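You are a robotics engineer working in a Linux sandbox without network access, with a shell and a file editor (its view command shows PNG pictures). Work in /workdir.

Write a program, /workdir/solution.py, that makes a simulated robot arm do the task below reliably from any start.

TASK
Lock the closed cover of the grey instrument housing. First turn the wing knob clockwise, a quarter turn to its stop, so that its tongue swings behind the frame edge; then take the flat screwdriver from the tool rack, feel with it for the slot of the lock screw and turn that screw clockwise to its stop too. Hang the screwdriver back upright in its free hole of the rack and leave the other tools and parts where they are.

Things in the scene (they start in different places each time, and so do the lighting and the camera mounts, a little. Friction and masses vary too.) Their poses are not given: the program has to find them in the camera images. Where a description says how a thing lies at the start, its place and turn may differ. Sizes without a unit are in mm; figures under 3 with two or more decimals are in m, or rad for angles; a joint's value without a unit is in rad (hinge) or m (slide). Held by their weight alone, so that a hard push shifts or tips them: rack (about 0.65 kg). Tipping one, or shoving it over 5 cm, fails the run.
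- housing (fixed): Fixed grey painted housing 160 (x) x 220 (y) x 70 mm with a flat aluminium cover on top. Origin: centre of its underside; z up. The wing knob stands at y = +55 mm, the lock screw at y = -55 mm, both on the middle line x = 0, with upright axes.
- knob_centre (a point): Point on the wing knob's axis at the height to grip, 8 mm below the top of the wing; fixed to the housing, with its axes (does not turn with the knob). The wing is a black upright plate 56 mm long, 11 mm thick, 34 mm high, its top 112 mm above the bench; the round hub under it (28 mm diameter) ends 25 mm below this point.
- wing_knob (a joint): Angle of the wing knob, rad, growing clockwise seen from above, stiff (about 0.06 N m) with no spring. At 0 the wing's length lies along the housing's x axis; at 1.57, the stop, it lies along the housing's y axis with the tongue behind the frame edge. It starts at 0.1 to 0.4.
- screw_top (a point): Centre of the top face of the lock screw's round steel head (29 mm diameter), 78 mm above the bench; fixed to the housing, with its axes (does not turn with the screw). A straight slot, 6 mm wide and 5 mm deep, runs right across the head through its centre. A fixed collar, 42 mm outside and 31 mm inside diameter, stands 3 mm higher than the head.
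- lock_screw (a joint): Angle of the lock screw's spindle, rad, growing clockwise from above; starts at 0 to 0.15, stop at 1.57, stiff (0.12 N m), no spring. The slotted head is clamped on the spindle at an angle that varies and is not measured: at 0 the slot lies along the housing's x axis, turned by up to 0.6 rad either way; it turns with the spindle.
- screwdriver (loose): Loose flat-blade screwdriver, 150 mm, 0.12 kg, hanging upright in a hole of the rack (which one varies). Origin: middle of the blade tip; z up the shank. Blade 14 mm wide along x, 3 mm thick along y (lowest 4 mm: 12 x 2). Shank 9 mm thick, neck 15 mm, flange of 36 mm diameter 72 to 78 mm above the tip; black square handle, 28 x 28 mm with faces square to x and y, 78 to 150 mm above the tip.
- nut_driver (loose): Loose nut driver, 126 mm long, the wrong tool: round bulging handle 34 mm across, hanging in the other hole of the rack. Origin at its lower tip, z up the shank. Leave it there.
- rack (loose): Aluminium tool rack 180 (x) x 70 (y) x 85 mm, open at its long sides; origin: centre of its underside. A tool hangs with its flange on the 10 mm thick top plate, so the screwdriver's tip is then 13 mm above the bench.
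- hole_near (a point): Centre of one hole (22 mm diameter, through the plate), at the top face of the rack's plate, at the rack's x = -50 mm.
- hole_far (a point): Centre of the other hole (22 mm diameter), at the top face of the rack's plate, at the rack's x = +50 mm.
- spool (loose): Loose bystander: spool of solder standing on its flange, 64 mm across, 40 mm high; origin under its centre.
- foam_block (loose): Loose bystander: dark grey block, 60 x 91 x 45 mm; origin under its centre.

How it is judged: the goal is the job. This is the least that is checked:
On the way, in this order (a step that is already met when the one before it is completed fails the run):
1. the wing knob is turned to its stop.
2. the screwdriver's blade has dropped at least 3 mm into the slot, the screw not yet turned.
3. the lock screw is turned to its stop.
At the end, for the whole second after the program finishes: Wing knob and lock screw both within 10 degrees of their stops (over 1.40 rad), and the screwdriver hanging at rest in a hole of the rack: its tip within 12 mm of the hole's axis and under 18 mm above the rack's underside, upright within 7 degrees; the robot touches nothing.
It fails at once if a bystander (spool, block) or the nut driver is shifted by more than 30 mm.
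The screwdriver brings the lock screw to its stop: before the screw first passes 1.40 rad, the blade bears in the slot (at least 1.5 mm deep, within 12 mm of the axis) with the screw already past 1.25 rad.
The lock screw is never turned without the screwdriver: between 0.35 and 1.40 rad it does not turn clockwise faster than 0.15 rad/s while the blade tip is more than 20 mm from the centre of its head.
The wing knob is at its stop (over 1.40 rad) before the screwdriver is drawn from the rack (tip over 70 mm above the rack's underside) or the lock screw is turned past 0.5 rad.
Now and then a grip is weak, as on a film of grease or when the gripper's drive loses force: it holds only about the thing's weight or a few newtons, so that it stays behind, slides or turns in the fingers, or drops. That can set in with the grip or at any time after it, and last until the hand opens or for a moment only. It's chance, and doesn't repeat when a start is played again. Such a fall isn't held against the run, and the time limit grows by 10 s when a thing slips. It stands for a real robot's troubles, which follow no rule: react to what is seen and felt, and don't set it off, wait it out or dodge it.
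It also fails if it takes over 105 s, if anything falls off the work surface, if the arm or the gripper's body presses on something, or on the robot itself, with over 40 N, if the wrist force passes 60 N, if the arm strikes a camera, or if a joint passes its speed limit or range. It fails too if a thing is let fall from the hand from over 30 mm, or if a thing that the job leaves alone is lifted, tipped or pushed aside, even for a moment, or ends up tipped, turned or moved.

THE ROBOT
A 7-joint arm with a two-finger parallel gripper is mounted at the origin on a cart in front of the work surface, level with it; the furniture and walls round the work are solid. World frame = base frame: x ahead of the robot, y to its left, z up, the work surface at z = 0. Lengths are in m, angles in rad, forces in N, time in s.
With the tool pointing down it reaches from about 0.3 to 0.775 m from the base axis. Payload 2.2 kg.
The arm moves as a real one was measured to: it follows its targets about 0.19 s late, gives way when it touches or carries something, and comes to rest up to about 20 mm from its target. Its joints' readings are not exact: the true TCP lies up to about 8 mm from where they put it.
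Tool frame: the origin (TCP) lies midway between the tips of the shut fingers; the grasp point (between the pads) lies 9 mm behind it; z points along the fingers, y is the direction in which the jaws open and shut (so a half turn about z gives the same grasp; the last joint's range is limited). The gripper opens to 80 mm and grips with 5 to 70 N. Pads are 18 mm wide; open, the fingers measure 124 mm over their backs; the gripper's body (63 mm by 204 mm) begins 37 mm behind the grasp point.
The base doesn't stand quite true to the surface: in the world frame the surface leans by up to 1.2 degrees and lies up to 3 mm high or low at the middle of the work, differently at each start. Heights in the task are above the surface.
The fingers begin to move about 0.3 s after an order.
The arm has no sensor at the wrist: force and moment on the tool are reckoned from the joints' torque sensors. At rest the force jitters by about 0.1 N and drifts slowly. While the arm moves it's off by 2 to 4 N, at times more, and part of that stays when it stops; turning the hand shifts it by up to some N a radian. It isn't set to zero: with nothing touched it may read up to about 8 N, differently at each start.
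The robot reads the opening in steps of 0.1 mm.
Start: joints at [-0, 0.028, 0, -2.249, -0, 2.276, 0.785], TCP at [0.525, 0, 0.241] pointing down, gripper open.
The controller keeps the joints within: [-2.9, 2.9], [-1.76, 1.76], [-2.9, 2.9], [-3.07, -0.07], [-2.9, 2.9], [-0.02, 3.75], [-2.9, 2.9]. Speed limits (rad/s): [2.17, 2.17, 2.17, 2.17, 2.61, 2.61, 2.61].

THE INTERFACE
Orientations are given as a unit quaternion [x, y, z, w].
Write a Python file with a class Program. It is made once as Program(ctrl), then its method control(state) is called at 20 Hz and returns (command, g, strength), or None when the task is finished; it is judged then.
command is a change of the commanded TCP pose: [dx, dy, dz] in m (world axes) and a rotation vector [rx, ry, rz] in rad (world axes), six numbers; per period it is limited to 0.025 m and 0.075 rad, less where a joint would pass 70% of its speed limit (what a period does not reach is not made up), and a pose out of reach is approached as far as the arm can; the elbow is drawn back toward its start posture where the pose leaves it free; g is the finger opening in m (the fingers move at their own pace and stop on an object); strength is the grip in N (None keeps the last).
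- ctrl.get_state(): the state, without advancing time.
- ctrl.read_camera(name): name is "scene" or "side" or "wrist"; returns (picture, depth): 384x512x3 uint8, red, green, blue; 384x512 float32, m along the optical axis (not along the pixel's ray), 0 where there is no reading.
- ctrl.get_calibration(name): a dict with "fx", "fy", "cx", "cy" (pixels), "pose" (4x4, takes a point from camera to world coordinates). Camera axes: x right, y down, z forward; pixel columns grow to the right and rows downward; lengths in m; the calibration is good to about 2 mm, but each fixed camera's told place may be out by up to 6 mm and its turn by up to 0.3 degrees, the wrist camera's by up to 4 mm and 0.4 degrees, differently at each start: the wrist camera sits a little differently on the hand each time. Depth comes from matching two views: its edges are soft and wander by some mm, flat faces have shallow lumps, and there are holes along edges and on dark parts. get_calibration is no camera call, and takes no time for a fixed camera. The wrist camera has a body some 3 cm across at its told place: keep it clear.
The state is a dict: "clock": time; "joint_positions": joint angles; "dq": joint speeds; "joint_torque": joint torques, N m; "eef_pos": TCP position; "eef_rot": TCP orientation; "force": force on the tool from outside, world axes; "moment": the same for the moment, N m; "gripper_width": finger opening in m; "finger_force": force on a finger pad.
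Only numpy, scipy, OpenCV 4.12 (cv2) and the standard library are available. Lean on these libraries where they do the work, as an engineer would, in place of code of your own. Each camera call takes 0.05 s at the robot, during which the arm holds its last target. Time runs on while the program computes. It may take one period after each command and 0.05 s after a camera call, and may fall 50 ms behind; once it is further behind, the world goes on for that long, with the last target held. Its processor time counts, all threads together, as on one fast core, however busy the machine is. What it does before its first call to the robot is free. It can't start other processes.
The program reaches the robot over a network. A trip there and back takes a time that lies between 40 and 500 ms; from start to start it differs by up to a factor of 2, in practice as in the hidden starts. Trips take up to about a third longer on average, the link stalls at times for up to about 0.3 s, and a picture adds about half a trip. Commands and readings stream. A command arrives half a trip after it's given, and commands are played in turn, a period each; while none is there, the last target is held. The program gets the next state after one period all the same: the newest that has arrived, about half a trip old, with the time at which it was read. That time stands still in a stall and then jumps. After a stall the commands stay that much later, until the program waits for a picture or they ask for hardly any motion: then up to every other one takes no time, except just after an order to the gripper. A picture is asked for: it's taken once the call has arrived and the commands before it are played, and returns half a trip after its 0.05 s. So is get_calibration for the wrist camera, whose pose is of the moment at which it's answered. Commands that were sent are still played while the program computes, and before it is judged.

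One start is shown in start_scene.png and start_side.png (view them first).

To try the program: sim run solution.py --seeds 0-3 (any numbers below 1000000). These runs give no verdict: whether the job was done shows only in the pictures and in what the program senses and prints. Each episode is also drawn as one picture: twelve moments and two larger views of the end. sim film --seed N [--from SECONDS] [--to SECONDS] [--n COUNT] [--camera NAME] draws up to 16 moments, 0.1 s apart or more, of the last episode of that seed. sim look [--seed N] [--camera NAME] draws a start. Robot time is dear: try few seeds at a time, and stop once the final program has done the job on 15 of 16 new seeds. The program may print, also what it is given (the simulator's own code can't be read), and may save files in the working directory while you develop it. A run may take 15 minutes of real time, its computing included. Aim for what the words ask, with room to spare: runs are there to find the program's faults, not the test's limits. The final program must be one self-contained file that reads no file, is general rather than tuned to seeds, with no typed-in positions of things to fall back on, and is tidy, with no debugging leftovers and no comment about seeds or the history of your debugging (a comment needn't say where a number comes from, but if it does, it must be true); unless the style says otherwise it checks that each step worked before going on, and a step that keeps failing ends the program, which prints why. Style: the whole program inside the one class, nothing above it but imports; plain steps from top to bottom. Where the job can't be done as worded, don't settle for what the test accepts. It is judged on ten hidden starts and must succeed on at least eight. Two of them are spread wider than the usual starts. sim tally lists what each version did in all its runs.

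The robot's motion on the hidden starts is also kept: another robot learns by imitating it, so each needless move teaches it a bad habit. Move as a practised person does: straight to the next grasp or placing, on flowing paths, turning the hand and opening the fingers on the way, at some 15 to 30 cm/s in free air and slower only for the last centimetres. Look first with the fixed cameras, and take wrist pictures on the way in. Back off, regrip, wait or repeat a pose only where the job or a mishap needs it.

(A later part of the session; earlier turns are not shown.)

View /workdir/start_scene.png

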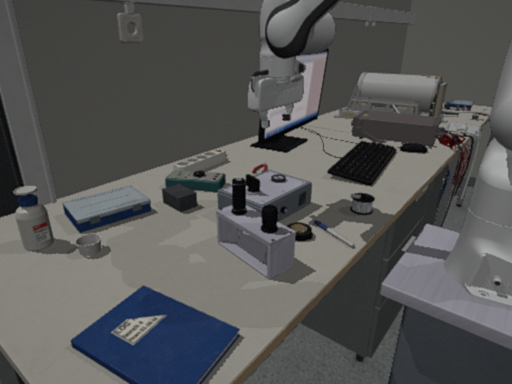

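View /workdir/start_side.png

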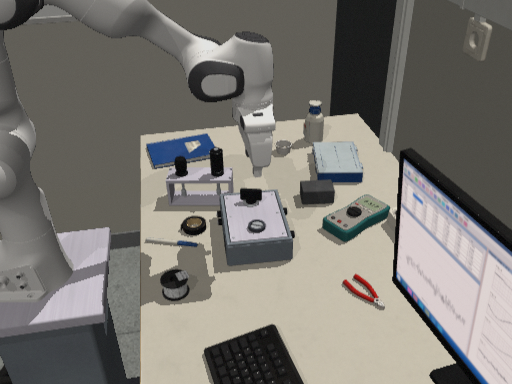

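```bash
cd /workdir; cat > ed.py <<'E'
import re
class Ed:
    def __init__(s): s.t=open('solution.py').read()
    def rep(s,a,b):
        assert s.t.count(a)==1,(s.t.count(a),a); s.t=s.t.replace(a,b)
    def fn(s,name,new):
        m=re.search(r'^    def %s\(.*?(?=^    (?:def |@|# ---)|\Z)'%name,s.t,re.S|re.M); assert m,name
        s.t=s.t[:m.start()]+(new.strip('\n')+'\n\n' if new else '')+s.t[m.end():]
    def between(s,a,b,new):
        i=s.t.index(a);j=s.t.index(b,i);s.t=s.t[:i]+new+s.t[j:]
    def save(s): open('solution.py','w').write(s.t.rstrip()+'\n')
E
cat > e1.py <<'E'
from ed import Ed
e=Ed()
e.rep("from scipy.optimize","from scipy.ndimage import convolve1d\nfrom scipy.optimize")
e.rep('''    PERIOD = 0.05
''','''    class Slipped(Exception):
        """The screwdriver has left the fingers."""

    PERIOD = 0.05
''')
e.between("    TOOL_LENGTH","    def __init__",'''    SLOT_DEPTH, FLANGE_LOW, FLANGE_HIGH, TOOL_LENGTH, HANDLE_WIDTH = 0.005, 0.072, 0.078, 0.150, 0.028
    HANDLE_BITE = 0.032  # how far the fingertips reach down the handle
    CARRY = 0.150  # height of the carried tip, which clears the knob and the nut driver

    # The arm: link geometry (a, d, twist in quarter turns), and a model of its measured motion.
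    # Spring, damper and inertia each have a part at the joints and a part at the wrist flange.
    LINKS = [(0, 0.333, 0), (0, 0, -1), (0, 0.316, 1), (0.0825, 0, 1),
             (-0.0825, 0.384, -1), (0, 0, 1), (0.088, 0, 1)]
    HAND_LENGTH = 0.112
    SPRING = ([40, 30, 50, 25, 35, 25, 10], [400, 400, 400, 15, 15, 15])
    DAMPER = ([4, 6, 5, 5, 3, 2, 1], [37, 37, 37, 2, 2, 2])
    INERTIA = ([0.34, 0.85, 0.2, 0.0, 0.19, 0.12, 0.16], [4.4, 4.4, 4.4, 0, 0, 0])
    FRICTION = np.array([0.74, 1.04, 0.46, 0.91, 0.72, 0.80, 0.44])
    TORQUE_BIAS = np.array([-0.08, 0.11, 0.03, 0.80, -0.21, 0.33, -0.02])
    SAG_LOAD, TOOL_WEIGHT = 3.1, 1.2

''')
e.fn('__init__','''
    def __init__(self, ctrl):
        self.ctrl = ctrl
        self.take_state(ctrl.get_state())
        self.aim_pos, self.aim_rot, self.aim_speed = self.pos, self.rot, np.zeros(6)
        self.trail = deque([(self.pos, self.rot)] * 10, maxlen=10)
        self.sliding = np.zeros(7)
        self.trim = np.zeros(6)
        self.holding = False
        lead = self.lead(np.zeros(7), np.zeros(7))
        self.sent_pos = self.pos + lead[:3]
        self.sent_rot = Rotation.from_rotvec(lead[3:]) * self.rot
        self.last_clock = self.state["clock"]
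        self.opening, self.strength = 0.08, 40.0
        self.screw_locked = False
        self.steps = self.job()
''')
e.fn('job','''
    def job(self):
        self.survey()
        yield from self.turn_knob()
        for _ in range(4):
            try:
                yield from self.take_screwdriver()
                yield from self.turn_screw()
                yield from self.hang_screwdriver()
            except self.Slipped:
                print("The screwdriver slipped out of the fingers.")
                continue
            if self.screw_locked:
                print("Done: the knob and the screw are at their stops, the screwdriver hangs in the rack.")
                return
        raise self.Failed("the screwdriver keeps slipping")
''')
e.fn('turn_knob','''
    def turn_knob(self):
        yaw = self.choose_yaw(self.housing_yaw - 0.25, np.pi, self.knob, 1.36)
        self.opening = 0.035
        yield from self.glide([self.knob + 0.045 * self.UP], self.pointing_down(yaw, self.UP))
        yield from self.settle(0.01)
        view = self.wrist_view()
        self.see_screw(view)
        self.first_slot_yaw = self.slot_yaw
        self.knob, wing_yaw = self.see_wing(view)
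        stop_yaw = self.bearing(self.knob - self.screw)

        for _ in range(4):
            yaw = self.nearest(wing_yaw, np.pi, self.yaw())
            sweep = self.nearest(yaw - stop_yaw, np.pi, 0.7)
            grasp = self.knob - 0.017 * self.cover_up
            yield from self.glide([grasp], self.pointing_down(yaw, self.cover_up), speeds=0.15)
            yield from self.settle(0.003)
            yield from self.grip(40.0)
            if 0.008 < self.state["gripper_width"] < 0.016:
                yield from self.turn_to_stop(grasp, sweep - 0.04, sweep + 0.12, ease=0.02)
            yield from self.release(0.035)
            _, wing_yaw = self.see_wing(self.wrist_view())
            if self.nearest(wing_yaw - stop_yaw, np.pi, 0.7) < 0.08:
                return
        raise self.Failed("the wing knob does not reach its stop")
''')
e.fn('take_screwdriver','''
    def take_screwdriver(self):
        above = self.hole + (self.HANDLE_TOP - self.PLATE + 0.04) * self.UP
        self.opening = 0.052
        rise = np.append(self.aim_pos[:2], max(self.aim_pos[2], self.knob[2] + 0.035))
        way = [rise, self.short_of(above, rise, 0.13, above[2]), above]
        yaw = self.nearest(self.rack_yaw, np.pi, 0.0)
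        yield from self.glide(way, self.pointing_down(yaw, self.plate_up), turn_legs=[1, 2])
        yield from self.settle(0.01)
        handle, handle_yaw = self.see_handle(self.wrist_view())
        up = self.plate_up
        self.hole = handle - (self.HANDLE_TOP - self.PLATE) * up

        rot = self.pointing_down(self.nearest(handle_yaw, np.pi / 2, yaw), up)
        yield from self.glide([handle + 0.01 * up, handle - self.HANDLE_BITE * up], rot, 0.15, turn_legs=[0])
        yield from self.settle(0.0015)
        yield from self.grip(70.0)
        self.holding = True
        yield from self.glide([self.aim_pos + 0.075 * up, self.aim_pos + (self.CARRY - 0.013) * up], speeds=[0.12, 0.2])
        self.see_tool(self.wrist_view())
        self.see_blade()

    def turn_screw(self):
        for aside in (0.0, 0.0015, -0.0015, 0.003, -0.003):
            if self.screw_locked:
                return
            turned = self.nearest(self.first_slot_yaw - self.slot_yaw, np.pi, 0.7)
            yaw = self.choose_yaw(self.slot_yaw + self.blade_yaw, np.pi, self.screw, 1.95 - turned)
            yield from self.carry(self.screw + 0.02 * self.cover_up, yaw, self.cover_up)
            view = self.wrist_view()
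            self.see_tool(view)
            self.see_screw(view)

            up, slot = self.cover_up, self.screw + aside * self.heading(self.slot_yaw + np.pi / 2)
            pos, rot = self.tool_pose(slot, self.nearest(self.slot_yaw + self.blade_yaw, np.pi, yaw), up)
            yield from self.glide([pos + 0.005 * up], rot, speeds=0.1)
            yield from self.settle(0.001)
            yield from self.press(up, 0.021)
            depth = (pos - self.pos) @ up
            if abs(depth - self.SLOT_DEPTH) > 0.0018:
                print(f"The blade is not seated in the slot (depth {1000 * depth:.1f} mm).")
                continue

            felt = yield from self.turn_to_stop(slot, 1.60 - turned, 2.15 - turned, ease=0.1)
            view = self.wrist_view()
            self.see_tool(view)
            self.see_screw(view)
            self.screw_locked = felt and self.nearest(self.first_slot_yaw - self.slot_yaw, np.pi, 0.7) > 1.3

    def hang_screwdriver(self):
        middle = self.bearing(self.hole) + np.pi / 4
        yaw = np.clip(self.yaw(), middle - 2.5, middle + 2.5)
        for _ in range(4):
            yield from self.carry(self.hole + 0.03 * self.plate_up, yaw, self.plate_up)
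            view = self.wrist_view()
            self.see_tool(view)
            self.see_hole(view)
            up = self.plate_up
            pos, rot = self.tool_pose(self.hole - self.FLANGE_LOW * up, yaw, up)
            way = [pos + (self.FLANGE_LOW + 0.012) * up, pos + 0.003 * up]
            if (yield from self.glide(way, rot, [0.07, 0.11], turn_legs=[0], guard=5.0)):
                yield from self.press(up, 0.008)
            if (self.pos - pos) @ up < 0.003:
                break
            print("The screwdriver caught on the rack.")
        else:
            raise self.Failed("the screwdriver does not go into its hole")
        self.holding = False
        yield from self.release(0.052)
        yield from self.glide([self.hole + (self.HANDLE_TOP - self.PLATE + 0.04) * up], speeds=0.2)
        yield from self.settle(0.01)
        handle, _ = self.see_handle(self.wrist_view())
        if np.linalg.norm(handle - self.hole - (self.HANDLE_TOP - self.PLATE) * up) > 0.009:
            raise self.Failed("the screwdriver does not hang straight in its hole")
''')
e.fn('turn_to_stop','''
    def press(self, up, distance):
        """Lowers the target slowly; the springy arm turns what the hand cannot follow into a light push."""
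        for _ in range(round(distance / 0.0014)):
            yield self.command(self.aim_pos - 0.0014 * up, self.aim_rot, correct=False)
        yield from self.hold(0.25)
        yield from self.settle(np.inf, correct=False)

    def turn_to_stop(self, pivot, earliest, latest, ease):
        """Turns clockwise about pivot, slowly from the angle earliest on, then eases off.

        True if a stop was felt.
        """
        pos, rot, yaw = self.aim_pos, self.aim_rot, self.yaw()

        def turned_by(angle):
            turn = Rotation.from_rotvec(-angle * self.cover_up)
            return self.command(pivot + turn.apply(pos - pivot), turn * rot, correct=False)

        latest = min(latest, 2.86 - self.state["joint_positions"][6])
        moments = deque([self.state["moment"][2]], maxlen=20)
        angle, rate, felt = 0.0, 0.0, False
        while angle < latest and not felt:
            rate = min(rate + 0.15, 1.0, np.sqrt(0.18 ** 2 + 4.0 * max(earliest - 0.04 - angle, 0.0)))
            angle += rate * self.PERIOD
            yield turned_by(angle)
            moments.append(self.state["moment"][2])
            felt = moments[-1] - np.median(moments) > (0.25 if angle > earliest else 0.5)
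        for angle in np.linspace(angle, yaw - self.yaw() - ease, 6)[1:]:
            yield turned_by(angle)
        yield from self.hold(0.1)
        return felt
''')
e.fn('glide','''
    def carry(self, tip, yaw, up):
        """Brings the screwdriver's tip to a place, over whatever stands between."""
        start = self.aim_pos + self.aim_rot.apply(self.tip)
        pos, rot = self.tool_pose(tip, yaw, up)
        way, turn_legs = [tip], None
        if np.linalg.norm((tip - start)[:2]) > 0.04:
            height = self.hole[2] - self.PLATE + self.CARRY
            rise = np.append(start[:2], max(start[2], height - 0.01))
            way, turn_legs = [rise, self.short_of(tip, start, 0.03, height), tip], [1, 2]
        yield from self.glide(np.array(way) + pos - tip, rot, turn_legs=turn_legs)
        yield from self.settle(0.01)

    def glide(self, waypoints, rot=None, speeds=0.28, turn_legs=None, guard=np.inf):
        """Moves along the waypoints with rounded corners, turning to rot on the given legs (or all).

        False if an upward force of more than guard stopped it.
        """
        start_rot, rot = self.aim_rot, self.aim_rot if rot is None else rot
        spin = (self.yaw_at(waypoints[-1], rot) - self.yaw_at(self.aim_pos, start_rot)) * self.UP
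        tilt = (Rotation.from_rotvec(-spin) * rot * start_rot.inv()).as_rotvec()
        corners = np.array([self.aim_pos, *waypoints])
        times = np.linalg.norm(np.diff(corners, axis=0), axis=1) / speeds + 0.001
        shares = times * (1.0 if turn_legs is None else np.isin(np.arange(len(times)), turn_legs))
        shares /= shares.sum()
        times = np.cumsum([0.0, *np.maximum(times, shares * np.linalg.norm([spin, tilt]) / 1.2)])
        corners = np.c_[corners, np.cumsum([0.0, *shares])]
        ticks = self.PERIOD * np.arange(-4, np.ceil(times[-1] / self.PERIOD) + 7)
        path = np.array([np.interp(ticks, times, column) for column in corners.T]).T
        rest = self.state["force"][2]
        for *pos, share in convolve1d(path, np.hanning(13) / 6.0, axis=0, mode="nearest"):
            rot = Rotation.from_rotvec(share * spin) * Rotation.from_rotvec(share * tilt) * start_rot
            yield self.command(np.array(pos), rot)
            if self.state["force"][2] - rest > guard:
                self.aim_pos, self.aim_speed = self.pos, np.zeros(6)
                return False
        return True
''')
e.fn('settle','''
    def settle(self, tolerance, correct=True):
        """Waits, for a short while at most, until the hand is at rest where it should be."""
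        for _ in range(30):
            yield self.command(self.aim_pos, self.aim_rot, correct)
            twist = self.jacobian @ self.state["dq"]
            still = np.linalg.norm(twist[:3]) < 0.006 and np.linalg.norm(twist[3:]) < 0.03
            if still and np.linalg.norm(self.pos - self.aim_pos) < tolerance:
                return
''')
e.fn('command','''
    def command(self, pos, rot, correct=True):
        """One period's command toward a pose, leading it by what lag, friction and sag take away.

        With correct, the hand's distance from its recent path is also worked off.
        """
        if self.holding and self.state["gripper_width"] < self.HANDLE_WIDTH - 0.008:
            self.holding = False
            raise self.Slipped
        inverse = np.linalg.pinv(self.jacobian)
        move = np.append(pos - self.aim_pos, (rot * self.aim_rot.inv()).as_rotvec())
        speed = move / self.PERIOD
        acceleration = np.clip((speed - self.aim_speed) / self.PERIOD, -3.0, 3.0)
        self.aim_pos, self.aim_rot, self.aim_speed = pos, rot, speed
        self.trail.append((pos, rot))
        self.trim *= np.exp(-np.linalg.norm(move[:3]) / 0.3)
        if correct and self.state["clock"] > self.last_clock:
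            nudge = 1.2 * self.PERIOD * self.path_error()
            self.trim += nudge
            move += 2.0 * nudge
        self.last_clock = self.state["clock"]
        elbow_drift = -0.03 * self.state["joint_positions"][2] * (np.eye(7) - inverse @ self.jacobian)[2]
        change = np.clip((inverse @ move + elbow_drift) / 0.0005, -0.6, 0.6)
        self.sliding = np.clip(self.sliding + change, -1.0, 1.0)

        lead = self.lead(inverse @ speed, inverse @ acceleration) + self.trim
        shift = pos + lead[:3] - self.sent_pos
        turn = (Rotation.from_rotvec(lead[3:]) * rot * self.sent_rot.inv()).as_rotvec()
        shift /= max(1.0, np.linalg.norm(shift) / 0.02)
        turn /= max(1.0, np.linalg.norm(turn) / 0.068)
        self.sent_pos = self.sent_pos + shift
        self.sent_rot = Rotation.from_rotvec(turn) * self.sent_rot
        return np.append(shift, turn)
''')
e.rep('''        self.sent_pos = self.sent_pos + shift
''','''        excess = max(1.0, np.max(np.abs(inverse @ np.append(shift, turn)) / self.JOINT_STEP))
        shift, turn = shift / excess, turn / excess
        self.sent_pos = self.sent_pos + shift
''')
e.rep("    HAND_LENGTH = 0.112\n","    HAND_LENGTH = 0.112\n    JOINT_STEP = 0.62 * PERIOD * np.array([2.17, 2.17, 2.17, 2.17, 2.61, 2.61, 2.61])\n")
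e.fn('lead','''
    def lead(self, joint_speed, joint_acceleration):
        """How far the target has to lie ahead of the hand."""
        flange = self.jacobian.copy()
        flange[:3] += np.cross(flange[3:].T, self.rot.apply([0.0, 0.0, -self.HAND_LENGTH])).T
        spring, damper, inertia = (np.diag(joints) + flange.T @ np.diag(hand) @ flange
                                   for joints, hand in (self.SPRING, self.DAMPER, self.INERTIA))
        torque = (damper @ joint_speed + inertia @ joint_acceleration + 0.95 * self.FRICTION * self.sliding
                  - self.TORQUE_BIAS + (self.SAG_LOAD + self.holding * self.TOOL_WEIGHT) * flange[2])
        return self.jacobian @ np.linalg.solve(spring, torque)
''')
e.rep('''state["eef_rot"])

    def jacobian(self):''','''state["eef_rot"])
        self.jacobian = self.find_jacobian()

    def find_jacobian(self):''')
e.fn('yaw','''
    def yaw(self):
        return self.yaw_at(self.pos, self.rot)

    def yaw_at(self, pos, rot):
        """The heading of a hand pose, within half a turn of the middle of the last joint's range."""
        yaw = self.bearing(rot.apply([0.0, 1.0, 0.0])) + np.pi / 2
        return self.nearest(yaw, 2 * np.pi, self.bearing(pos) + np.pi / 4)
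''')
e.rep("middle = np.arctan2(place[1], place[0]) + np.pi / 4","middle = self.bearing(place) + np.pi / 4")
e.fn('pointing_down','''
    def pointing_down(self, yaw, up):
        return Rotation.from_rotvec(np.cross(self.UP, up)) * Rotation.from_euler("xz", [np.pi, yaw])
''')
e.fn('levelling','''
    def tool_pose(self, tip, yaw, up):
        """The hand pose that holds the screwdriver upright with its tip at a place."""
        rot = self.pointing_down(yaw, up) * Rotation.from_euler("y", -self.lean)
        return tip - rot.apply(self.tip), rot

    @staticmethod
    def short_of(goal, start, distance, height):
        """The point at a height that lies some distance before the goal on the way from start."""
        back = (start - goal)[:2]
        return np.append(goal[:2] + back * min(1.0, distance / (np.linalg.norm(back) + 1e-9)), height)

    @staticmethod
    def bearing(vector):
        return np.arctan2(vector[1], vector[0])
''')
e.rep('its points in the world, their brightness, and','its points in the world, and')
e.fn('see_top','''
    def see_top(self, view, face, place, level, size):
        """Centre and heading of the top of the upright block that stands about level above a face."""
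        points, heights, up = face
        near = np.hypot(*(points[:, :2] - place[:2]).T) < 0.045
        level = self.densest(heights[near & (np.abs(heights - level) < 0.008)])
        centre = np.median(points[near & (np.abs(heights - level) < 0.002)], axis=0)
        flat = self.project(points, heights, view[1], up, level)
        use = (np.hypot(*(flat - centre)[:, :2].T) < size[0] / 2 + 0.014) & (heights < level + 0.004)
        stride = 1 + use.sum() // 3000
        xy, on_top = flat[use, :2][::stride], heights[use][::stride] > level - 0.003
        below = near & (heights < level - 0.005) & (heights > level - 0.028)
        walls = (points[below] + np.outer(level - heights[below], up))[::stride, :2]

        def outline_misfit(pose):
            return expit(-self.box_distance(xy, pose, size) / 0.0008) - on_top

        def misfit(pose):
            return np.append(outline_misfit(pose), np.tanh(self.box_distance(walls, pose, size) / 0.002) * 2.0)

        guess = self.best_heading(outline_misfit, centre)
        pose = least_squares(outline_misfit, guess, x_scale=(0.001, 0.001, 0.05), max_nfev=10).x
        pose = least_squares(misfit, pose, x_scale=(0.001, 0.001, 0.05), max_nfev=15).x
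        return np.append(pose[:2], centre[2]), pose[2]

    @staticmethod
    def best_heading(misfit, centre):
        poses = ([*centre[:2], yaw] for yaw in np.arange(0, np.pi, 0.13))
        return min(poses, key=lambda pose: np.abs(misfit(pose)).sum())
''')
e.fn('see_wing','''
    def see_wing(self, view):
        rise = self.WING_TOP - self.COVER
        face = self.level_face(view, self.knob - rise * self.UP, 0.09)
        return self.see_top(view, face, self.knob, rise, (0.056, 0.011))
''')
e.fn('see_handle','''
    def see_handle(self, view):
        face = self.level_face(view, self.hole, 0.15)
        self.plate_up = face[2]
        return self.see_top(view, face, self.hole, self.HANDLE_TOP - self.PLATE, [self.HANDLE_WIDTH] * 2)

    def see_hole(self, view):
        """Fits a circle to where the camera looks through the rack's plate."""
        points, heights, self.plate_up = self.level_face(view, self.hole, 0.15)
        flat = self.project(points, heights, view[1], self.plate_up, 0.0)
        use = (np.hypot(*(flat - self.hole)[:, :2].T) < 0.024) & (heights < 0.002)
        xy, through = flat[use, :2], heights[use] < -0.004
        if through.sum() < 60:
            raise self.Failed("the rack's free hole is not seen")

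        def misfit(circle):
            return expit((circle[2] - np.hypot(*(xy - circle[:2]).T)) / 0.0008) - through

        circle = least_squares(misfit, [*xy[through].mean(axis=0), 0.011], x_scale=0.001, max_nfev=15).x
        self.hole = np.append(circle[:2], flat[use, 2].mean())

    def see_tool(self, view):
        """Measures the held screwdriver's lean and tip in the hand, by its handle's face and its flange."""
        points = self.rot.inv().apply(view[0] - self.pos)
        x, y, z = points[(np.abs(points[:, 1]) < 0.009) & (np.abs(points[:, 0]) < 0.06) & (points[:, 2] < 0.16)].T
        face = (z > -0.02) & (z < 0.022)
        lean = 0.0
        front = self.densest(x[face])
        for band in (0.006, 0.002, 0.001, 0.0007):
            near = face & (np.abs(x - lean * z - front) < band)
            lean, front = np.polyfit(z[near], x[near], 1)
            face = (z > -0.025) & (z < 0.06)
        self.lean = np.arctan(lean)
        axis = np.array([np.sin(self.lean), 0.0, np.cos(self.lean)])
        origin = np.array([front - self.HANDLE_WIDTH / 2 / axis[2], 0.0, 0.0])
        along, out = (x - origin[0]) * axis[0] + z * axis[2], (x - origin[0]) * axis[2] - z * axis[0]
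        flange = self.densest(along[(out > 0.0153) & (out < 0.019) & (along > 0.02) & (along < 0.075)])
        self.tip = origin + (flange + self.FLANGE_HIGH) * axis
        shank = (along > flange + 0.04) & (along < flange + 0.064) & (np.abs(out) < 0.009)
        if shank.sum() > 50:
            self.tip[1] = np.clip(y[shank].mean(), -0.0015, 0.0015)

    def see_blade(self):
        """Tells by the width of its outline whether the blade points at the camera or lies across."""
        points = self.mount_rot.apply((self.wrist_rays * self.depth[..., None]).reshape(-1, 3)) + self.mount_pos
        blade = (np.linalg.norm(points - self.tip, axis=1) < 0.025).reshape(self.depth.shape)
        widths = blade.sum(axis=1) * np.linalg.norm(self.tip - self.mount_pos) / self.lens["fx"]
        if np.count_nonzero(widths) < 6:
            raise self.Failed("the screwdriver's blade is not seen")
        self.blade_yaw = 0.0 if np.median(widths[widths > 0][1:5]) < 0.006 else np.pi / 2
''')
e.rep('''        def misfit(pose):
            radius =''','''        def misfit(pose, slot_depth=self.SLOT_DEPTH):
            radius =''')
e.rep("0.005 * slot - relief) / 0.001","slot_depth * slot - relief) / 0.001")
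e.rep('''        guess = min(([*centre[:2], yaw] for yaw in np.arange(0, np.pi, 0.13)), key=lambda p: np.sum(misfit(p) ** 2))
''','''        ring = least_squares(lambda xy: misfit([*xy, 0.0], 0.0), centre[:2], x_scale=0.001, loss="soft_l1", max_nfev=12)
        guess = self.best_heading(misfit, ring.x)
''')
e.save()
E
python3 e1.py
cat >> wrap.txt <<'E'
    def _p(s,*a): print('%.1f'%s.state['clock'],*[np.round(x,1) if not isinstance(x,str) else x for x in a])
    def see_tool(s,v):
        r=super().see_tool(v); s._p('tool',s.tip*1e3,np.degrees(s.lean)); return r
    def see_blade(s):
        super().see_blade()
        if s.blade_yaw: s._p('BLADE across')
    def see_screw(s,v):
        a=s.screw;super().see_screw(v); s._p('screw d',(s.screw-a)*1e3,'turned',np.degrees(s.nearest(getattr(s,'first_slot_yaw',s.slot_yaw)-s.slot_yaw,np.pi,.7)))
    def see_hole(s,v):
        a=s.hole;super().see_hole(v); s._p('hole d',(s.hole-a)*1e3)
    def see_handle(s,v):
        r=super().see_handle(v); s.handle,s.handle_yaw=r; s._p('handle d',(r[0]-s.hole-.078*s.plate_up)*1e3,np.degrees(s.nearest(r[1]-s.rack_yaw,np.pi/2,0)));return r
    def see_wing(s,v):
        r=super().see_wing(v); s.wing_yaw=r[1]; s._p('wing d',(r[0]-s.knob)*1e3,'left',np.degrees(s.nearest(r[1]-s.bearing(s.knob-s.screw),np.pi,.7)),'dist',np.linalg.norm(np.cross(r[0]-s.screw,s.cover_up))*1e3);return r
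    def turn_to_stop(s,p,*a,**k):
        y=s.yaw();d=s.rot.inv().apply(s.pos+s.rot.apply(s.tip)-s.screw)*1e3 if s.holding else 0
        r=yield from super().turn_to_stop(p,*a,**k); s._p('turn',str(r),np.degrees(y-s.yaw()),'seat',d); return r
E
bash go.sh 0-3; python3 tr.py 0;  python3 vw.py 2,4,5,6 0 2
```

View /workdir/t.png

View /workdir/a.png

```text
seed 0: stopped at 105.01 s: out of time (105.01 s, 0.95 s of it while the program computed)
  peaks : {'wrist_N': 12.22, 'joint_speed': 0.46}
    3.6 screw d [14.7 -3.5  4.9] turned 0.0
    3.6 wing d [16.2 -4.7  6.6] left 65.8 dist 110.0
    8.4 turn True 76.7 seat 0
    9.4 wing d [-0.1  0.1 -0.7] left 0.8 dist 110.1
    12.6 handle d [12.8  3.3 11.8] -34.3
    17.4 tool [  1.   -0.5 118.8] 0.2
    20.5 tool [  1.   -0.8 119. ] 0.3
    20.5 screw d [ 0.4 -1.1  2.6] turned 0.3
    The blade is not seated in the slot (depth 8.0 mm).
    24.9 tool [  0.6  -0.7 118.6] 0.1
    24.9 screw d [ 0.2 -0.1 -2.1] turned -0.4
    32.1 turn False 119.0 seat [3.2 0.8 5.7]
    32.6 tool [  1.1  -0.2 118.9] 0.2
    32.6 screw d [ 0.7 -1.2 -0.3] turned 87.6
    34.0 tool [  0.8  -0.4 118.8] 0.1
    34.0 screw d [ 0.2 -0.8  0.2] turned 89.3
    39.7 turn False 30.1 seat [ 0.2 -1.6  5.8]
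    40.1 tool [  1.4  -0.2 118.9] 0.4
    40.1 screw d [-0.3  0.8 -0.2] turned 90.2
    41.5 tool [  0.7  -0.3 118.9] 0.1
    41.5 screw d [-0.3 -0.2  0.3] turned 88.3
    47.2 turn False 30.7 seat [0.3 0.5 5.9]
    47.6 tool [  1.1  -0.5 118.8] 0.3
    47.6 screw d [ 0.2 -0.1 -0.2] turned 89.0
    49.0 tool [  0.5  -0.5 119.1] -0.0
    49.0 screw d [ 0.1 -0.3  0.2] turned 90.4
    The blade is not seated in the slot (depth 1.3 mm).
    54.9 tool [  0.7  -0.6 118.9] 0.1
    54.9 hole d [ 1.6 -1.4  0.8]
    59.2 handle d [ 0.7  0.4 -2. ] 19.9
    61.3 handle d [-0.1  0.6 -1.1] 20.1
    65.6 tool [ -1.6  -0.5 117.8] -0.1
    65.6 BLADE across
    68.8 tool [ -1.6  -0.5 117.8] -0.1
    68.8 screw d [-0.7  2.   2. ] turned 89.7
    The blade is not seated in the slot (depth 8.0 mm).
    72.7 tool [ -1.7  -0.4 117.6] -0.1
    72.7 screw d [ 0.1 -0.8 -3. ] turned 88.9
    78.7 turn False 32.7 seat [0.1 0.1 4.8]
    79.2 tool [ -3.2  -0.4 117.6] -0.8
    79.2 screw d [0.4 0.3 0.7] turned 89.5
    80.7 tool [ -1.8  -0.3 117.6] -0.1
    80.7 screw d [-0.3  0.1  0.4] turned 90.5
    86.5 turn False 33.4 seat [2.7 0.2 4.5]
    86.8 tool [ -3.1  -0.4 117.7] -0.7
    86.8 screw d [ 0.3  0.2 -0.3] turned 90.4
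    88.2 tool [ -1.8  -0.5 117.8] -0.2
    88.2 screw d [ 0.1 -0.   0.5] turned 87.4
    94.2 turn False 31.0 seat [-1.   0.5  6.3]
    94.8 tool [ -2.4  -0.4 117.7] -0.4
    94.8 screw d [-0.2 -0.1 -0.5] turned 88.7
    96.1 tool [ -1.6  -0.2 117.8] -0.1
    96.1 screw d [-0.3 -0.2  0.2] turned 88.0
    The blade is not seated in the slot (depth 1.1 mm).
    102.1 tool [ -1.6  -0.4 117.9] -0.1
    102.1 hole d [-0.3  1.   1.2]
seed 1: stopped at 105.01 s: out of time (105.01 s, 0.97 s of it while the program computed)
  peaks : {'wrist_N': 9.39, 'joint_speed': 0.48}
    3.4 screw d [4.  3.  5.5] turned 0.0
    3.4 wing d [4.9 3.4 5.2] left 73.9 dist 110.2
    8.2 turn True 78.6 seat 0
    9.2 wing d [ 0.5  0.5 -1. ] left 0.7 dist 110.5
    11.8 handle d [ 5.6 -0.1  6.5] 6.6
    16.2 tool [ -0.7   0.  119.7] -0.0
    18.9 tool [ -0.9   0.2 119.6] -0.1
    18.9 screw d [ 0.9 -0.7  0.3] turned -2.8
    The blade is not seated in the slot (depth 7.1 mm).
    22.7 tool [ -0.7  -0.3 119.7] -0.1
    22.7 screw d [-0.  -0.3 -2. ] turned -1.6
    30.5 turn False 126.0 seat [ 1.3 -0.2  5.1]
    31.0 tool [-7.000e-01  1.000e-01  1.197e+02] -0.0
    31.0 screw d [ 0.8 -0.3  0.4] turned 89.3
    32.3 tool [-5.000e-01 -1.000e-01  1.198e+02] 0.1
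    32.3 screw d [0.4 0.1 0.6] turned 86.1
    38.3 turn False 32.9 seat [ 0.4 -1.9  6.2]
    38.6 tool [ -0.6  -0.3 119.6] -0.0
    38.6 screw d [-0.4  0.3 -0.5] turned 89.7
    40.0 tool [-7.000e-01 -1.000e-01  1.195e+02] -0.0
    40.0 screw d [0.  0.2 0.4] turned 86.2
    46.0 turn False 32.6 seat [1.9 0.8 5.9]
    46.4 tool [-9.000e-01 -1.000e-01  1.199e+02] -0.1
    46.4 screw d [-0.  -0.6 -0.3] turned 90.3
    47.7 tool [-7.000e-01  1.000e-01  1.195e+02] -0.0
    47.7 screw d [0.3 0.5 0.3] turned 86.6
    The blade is not seated in the slot (depth 0.9 mm).
    53.4 tool [-6.000e-01  1.000e-01  1.196e+02] -0.0
    53.4 hole d [ 1.6 -0.3  0.2]
    57.6 handle d [ 1.4  0.3 -1.5] -43.7
    59.2 handle d [ 2.1 -0.5 -0.5] -44.6
    64.3 tool [-2.000e-01  1.000e-01  1.197e+02] 0.1
    66.8 tool [ -0.6   0.3 119.8] -0.1
    66.8 screw d [0.5 0.1 1.3] turned 86.9
    The blade is not seated in the slot (depth 7.2 mm).
    70.7 tool [-2.000e-01  1.000e-01  1.198e+02] 0.1
    70.7 screw d [-0.6 -0.4 -2.1] turned 86.3
    76.8 turn False 35.5 seat [1.7 0.6 5.3]
    77.2 tool [-3.000e-01 -1.000e-01  1.199e+02] 0.0
    77.2 screw d [-0.1  0.1  0.5] turned 90.9
    78.6 tool [-1.000e-01  2.000e-01  1.198e+02] 0.1
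    78.6 screw d [0.4 0.3 0.3] turned 87.2
    84.4 turn False 31.8 seat [ 0.7 -1.5  6.1]
    84.8 tool [ -0.2   0.3 119.7] 0.1
    84.8 screw d [-0.4 -0.5 -0.3] turned 90.0
    86.1 tool [-5.000e-01  1.000e-01  1.196e+02] -0.0
    86.1 screw d [0.2 0.5 0.2] turned 86.5
    92.1 turn False 32.5 seat [1.4 1.  5.7]
    92.4 tool [-1.0e-01  1.0e-01  1.2e+02] 0.1
    92.4 screw d [-0.3 -0.2 -0.2] turned 90.3
    93.7 tool [-2.000e-01  1.000e-01  1.197e+02] 0.1
    93.7 screw d [0.5 0.2 0.2] turned 86.3
    The blade is not seated in the slot (depth 1.1 mm).
    99.6 tool [ -0.5   0.4 119.7] -0.1
    99.6 hole d [-2.2  1.   0.2]
    103.8 handle d [ 1.4  0.3 -1.1] -44.4
seed 2: stopped at 105.01 s: out of time (105.01 s, 0.95 s of it while the program computed)
  peaks : {'wrist_N': 11.54, 'joint_speed': 0.61}
    4.8 screw d [ 8.  -6.   2.4] turned 0.0
    4.8 wing d [ 9.7 -7.5  4.2] left 66.4 dist 109.9
    9.6 turn True 73.0 seat 0
    10.7 wing d [-1.2 -0.3 -0.7] left 0.3 dist 109.2
    13.2 handle d [ 9.2 -9.1  9.1] -27.8
    17.9 tool [ -0.5  -0.2 118.3] 0.0
    21.1 tool [-8.000e-01 -1.000e-01  1.182e+02] -0.1
    21.1 screw d [ 0.6 -2.3  1.4] turned 1.3
    29.0 turn False 123.3 seat [ 2.2 -0.1  6.5]
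    29.4 tool [ -0.5  -0.3 118.2] 0.0
    29.4 screw d [ 0.3 -0.1 -0.5] turned 88.8
    30.9 tool [ -0.6  -0.3 118.5] -0.0
    30.9 screw d [-0.3  0.3  0.7] turned 87.5
    The blade is not seated in the slot (depth 7.0 mm).
    34.6 tool [ -0.6  -0.2 118.2] 0.0
    34.6 screw d [-0.3 -0.1 -1.3] turned 88.3
    41.0 turn False 35.2 seat [-0.  -3.   5.5]
    41.5 tool [-1.000e-01 -1.000e-01  1.184e+02] 0.2
    41.5 screw d [ 0.5 -0.   0.5] turned 89.4
    42.8 tool [-6.000e-01 -1.000e-01  1.183e+02] -0.0
    42.8 screw d [-0.2  0.3  0.4] turned 88.4
    48.9 turn False 33.0 seat [ 0.5 -0.7  6.5]
    49.2 tool [3.000e-01 1.000e-01 1.184e+02] 0.4
    49.2 screw d [ 0.2 -0.2 -0.4] turned 87.2
    50.5 tool [-6.000e-01 -1.000e-01  1.182e+02] 0.0
    50.5 screw d [ 0.3 -0.3  0.6] turned 90.6
    56.8 turn False 33.5 seat [-0.1 -2.7  5. ]
    57.0 tool [ -0.2   0.3 118.5] 0.1
    57.0 screw d [ 0.   0.2 -0.5] turned 89.6
    59.9 tool [ -0.6  -0.3 118.2] -0.0
    59.9 hole d [ 1.2 -1.2  1.8]
    64.1 handle d [ 0.6  0.3 -2.4] 30.3
    65.9 handle d [ 0.7 -0.1 -1.9] 30.7
    70.2 tool [-1.300e+00 -1.000e-01  1.174e+02] 0.1
    70.2 BLADE across
    72.6 tool [ -1.   -0.2 117.4] 0.2
    72.6 screw d [ 0.9 -0.6  1.8] turned 88.4
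    The blade is not seated in the slot (depth 7.7 mm).
    76.2 tool [-1.000e+00 -1.000e-01  1.175e+02] 0.2
    76.2 screw d [-1.3  0.  -2.2] turned 90.5
    82.5 turn False 34.8 seat [ 0.8 -0.1  5.8]
    82.8 tool [ -2.4  -0.2 117.6] -0.4
    82.8 screw d [-0.1  0.4  0.5] turned 88.6
    84.1 tool [ -1.3  -0.2 117.4] 0.1
    84.1 screw d [ 0.4 -0.2  0.4] turned 91.0
    90.2 turn False 32.7 seat [ 2.4 -0.1  6.5]
    90.4 tool [-2.70e+00  1.00e-01  1.18e+02] -0.6
    90.4 screw d [-0.2  0.1 -0.4] turned 87.1
    91.8 tool [ -1.3  -0.  117.4] 0.1
    91.8 screw d [-0.1 -0.   0.4] turned 91.6
    98.1 turn False 35.9 seat [0.1 0.4 6.4]
    98.5 tool [ -2.2   0.3 117.6] -0.4
    98.5 screw d [-0.1  0.2 -0.4] turned 87.5
    99.9 tool [ -1.   -0.4 117.6] 0.2
    99.9 screw d [ 0.2 -0.2  0.4] turned 91.1
seed 3: stopped at 105.01 s: out of time (105.01 s, 0.94 s of it while the program computed)
  peaks : {'wrist_N': 8.88, 'joint_speed': 0.46}
    3.6 screw d [1.8 1.  2.2] turned 0.0
    3.6 wing d [5.7 1.7 2.4] left 70.2 dist 110.6
    8.8 turn True 75.7 seat 0
    9.9 wing d [-0.5  0.  -0.5] left 0.2 dist 110.6
    13.0 handle d [2.2 0.8 6. ] 0.5
    17.1 tool [ -0.2  -0.5 118.4] 0.3
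    20.7 tool [ -0.5  -0.5 118.2] 0.2
    20.7 screw d [ 0.5 -0.8  0.6] turned -0.3
    28.1 turn False 122.9 seat [1.2 0.7 6.3]
    28.5 tool [ -0.3  -0.6 118.3] 0.2
    28.5 screw d [ 0.8 -0.5 -0.9] turned 85.9
    30.0 tool [ -0.5  -0.2 118.3] 0.1
    30.0 screw d [ 0.3 -0.1  0.6] turned 82.4
    36.3 turn False 37.0 seat [1.2 0.3 6. ]
    36.6 tool [ -0.6  -0.2 118.3] 0.1
    36.6 screw d [-0.2 -0.  -0.6] turned 83.7
    38.1 tool [ -0.6  -0.2 118.5] 0.1
    38.1 screw d [0.  0.4 0.6] turned 81.4
    44.5 turn False 39.5 seat [ 1.3 -2.   6.3]
    44.9 tool [ -0.4  -0.4 118.3] 0.2
    44.9 screw d [-0.2 -0.3 -0.6] turned 83.6
    46.3 tool [ -0.5  -0.3 118.4] 0.2
    46.3 screw d [0.  0.5 0.6] turned 81.7
    The blade is not seated in the slot (depth 1.5 mm).
    50.5 tool [ -0.3  -0.5 118.6] 0.2
    50.5 screw d [ 0.3 -0.2 -0.7] turned 81.2
    57.1 turn False 41.3 seat [ 0.  -3.1  4.2]
    57.4 tool [-0.000e+00 -1.000e-01  1.183e+02] 0.3
    57.4 screw d [-0.2 -0.3  0.1] turned 86.3
    61.6 tool [ -0.7  -0.3 118.3] 0.0
    61.6 hole d [ 1.9 -2.2  0.5]
    66.1 handle d [ 2.1  1.6 -1.8] 31.8
    68.0 handle d [ 0.1  0.8 -0.4] 30.3
    72.5 tool [ -1.8  -0.5 117.4] -0.2
    72.5 BLADE across
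    76.1 tool [ -1.5  -0.7 117.7] -0.1
    76.1 screw d [-0.7  0.8  0.4] turned 82.7
    81.9 turn False 36.6 seat [1.  0.8 6. ]
    82.3 tool [ -2.5  -0.7 117.4] -0.5
    82.3 screw d [ 0.1  0.2 -0.2] turned 84.7
    83.8 tool [ -1.8  -0.7 117.5] -0.2
    83.8 screw d [ 0.1 -0.8  0.4] turned 85.5
    90.9 turn False 38.1 seat [-0.7  0.5  5.9]
    91.4 tool [ -2.5  -0.7 117.6] -0.5
    91.4 screw d [ 0.1  0.6 -0.4] turned 84.8
    92.9 tool [ -1.7  -0.7 117.6] -0.2
    92.9 screw d [-0.2 -0.3  0.3] turned 83.8
    99.6 turn False 38.3 seat [ 2.2 -0.4  6. ]
    99.9 tool [ -2.6  -0.3 117.5] -0.6
    99.9 screw d [ 0.4  0.4 -0.3] turned 85.1
    101.4 tool [ -1.6  -0.6 117.7] -0.1
    101.4 screw d [-0.3 -0.2  0.4] turned 83.6
4 run
0.00 turn_knob/glide; 3.04 turn_knob/settle; 4.08 turn_knob/glide; 5.03 turn_knob/settle; 5.76 turn_knob/grip/hold; 6.67 turn_knob/turn_to_stop; 7.13 turn_knob/release/hold; 8.17 turn_knob/glide; 8.47 turn_knob/settle; 8.51 turn_knob/grip/hold; 9.41 turn_knob/turn_to_stop; 11.85 turn_knob/release/hold; 12.88 take_screwdriver/glide; 15.74 take_screwdriver/settle; 16.76 take_screwdriver/glide; 17.97 take_screwdriver/settle; 19.02 take_screwdriver/grip/hold; 20.29 take_screwdriver/glide; 21.59 hold; 22.57 glide; 26.26 settle; 28.16 glide; 33.20 settle; 35.24 ; 0 [ 0.0017 -0.0011  0.0005]
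2 [ 0.0023 -0.0001 -0.0006]
mv: cannot stat 'data/run561.pkl': No such file or directory
mv: cannot stat 'data/run23646.pkl': No such file or directory
mv: cannot stat 'data/run5770.pkl': No such file or directory
mv: cannot stat 'data/run3188.pkl': No such file or directory
Traceback (most recent call last):
  File "/workdir/vw.py", line 9, in <module>
    n,v,w=V[i];z=v['depth'];R=(v['rot']*v['mount_rot']).as_matrix();eye=v['pos']+v['rot'].apply(v['mount_pos']);c=v['lens']
          ~^^^
IndexError: list index out of range
```

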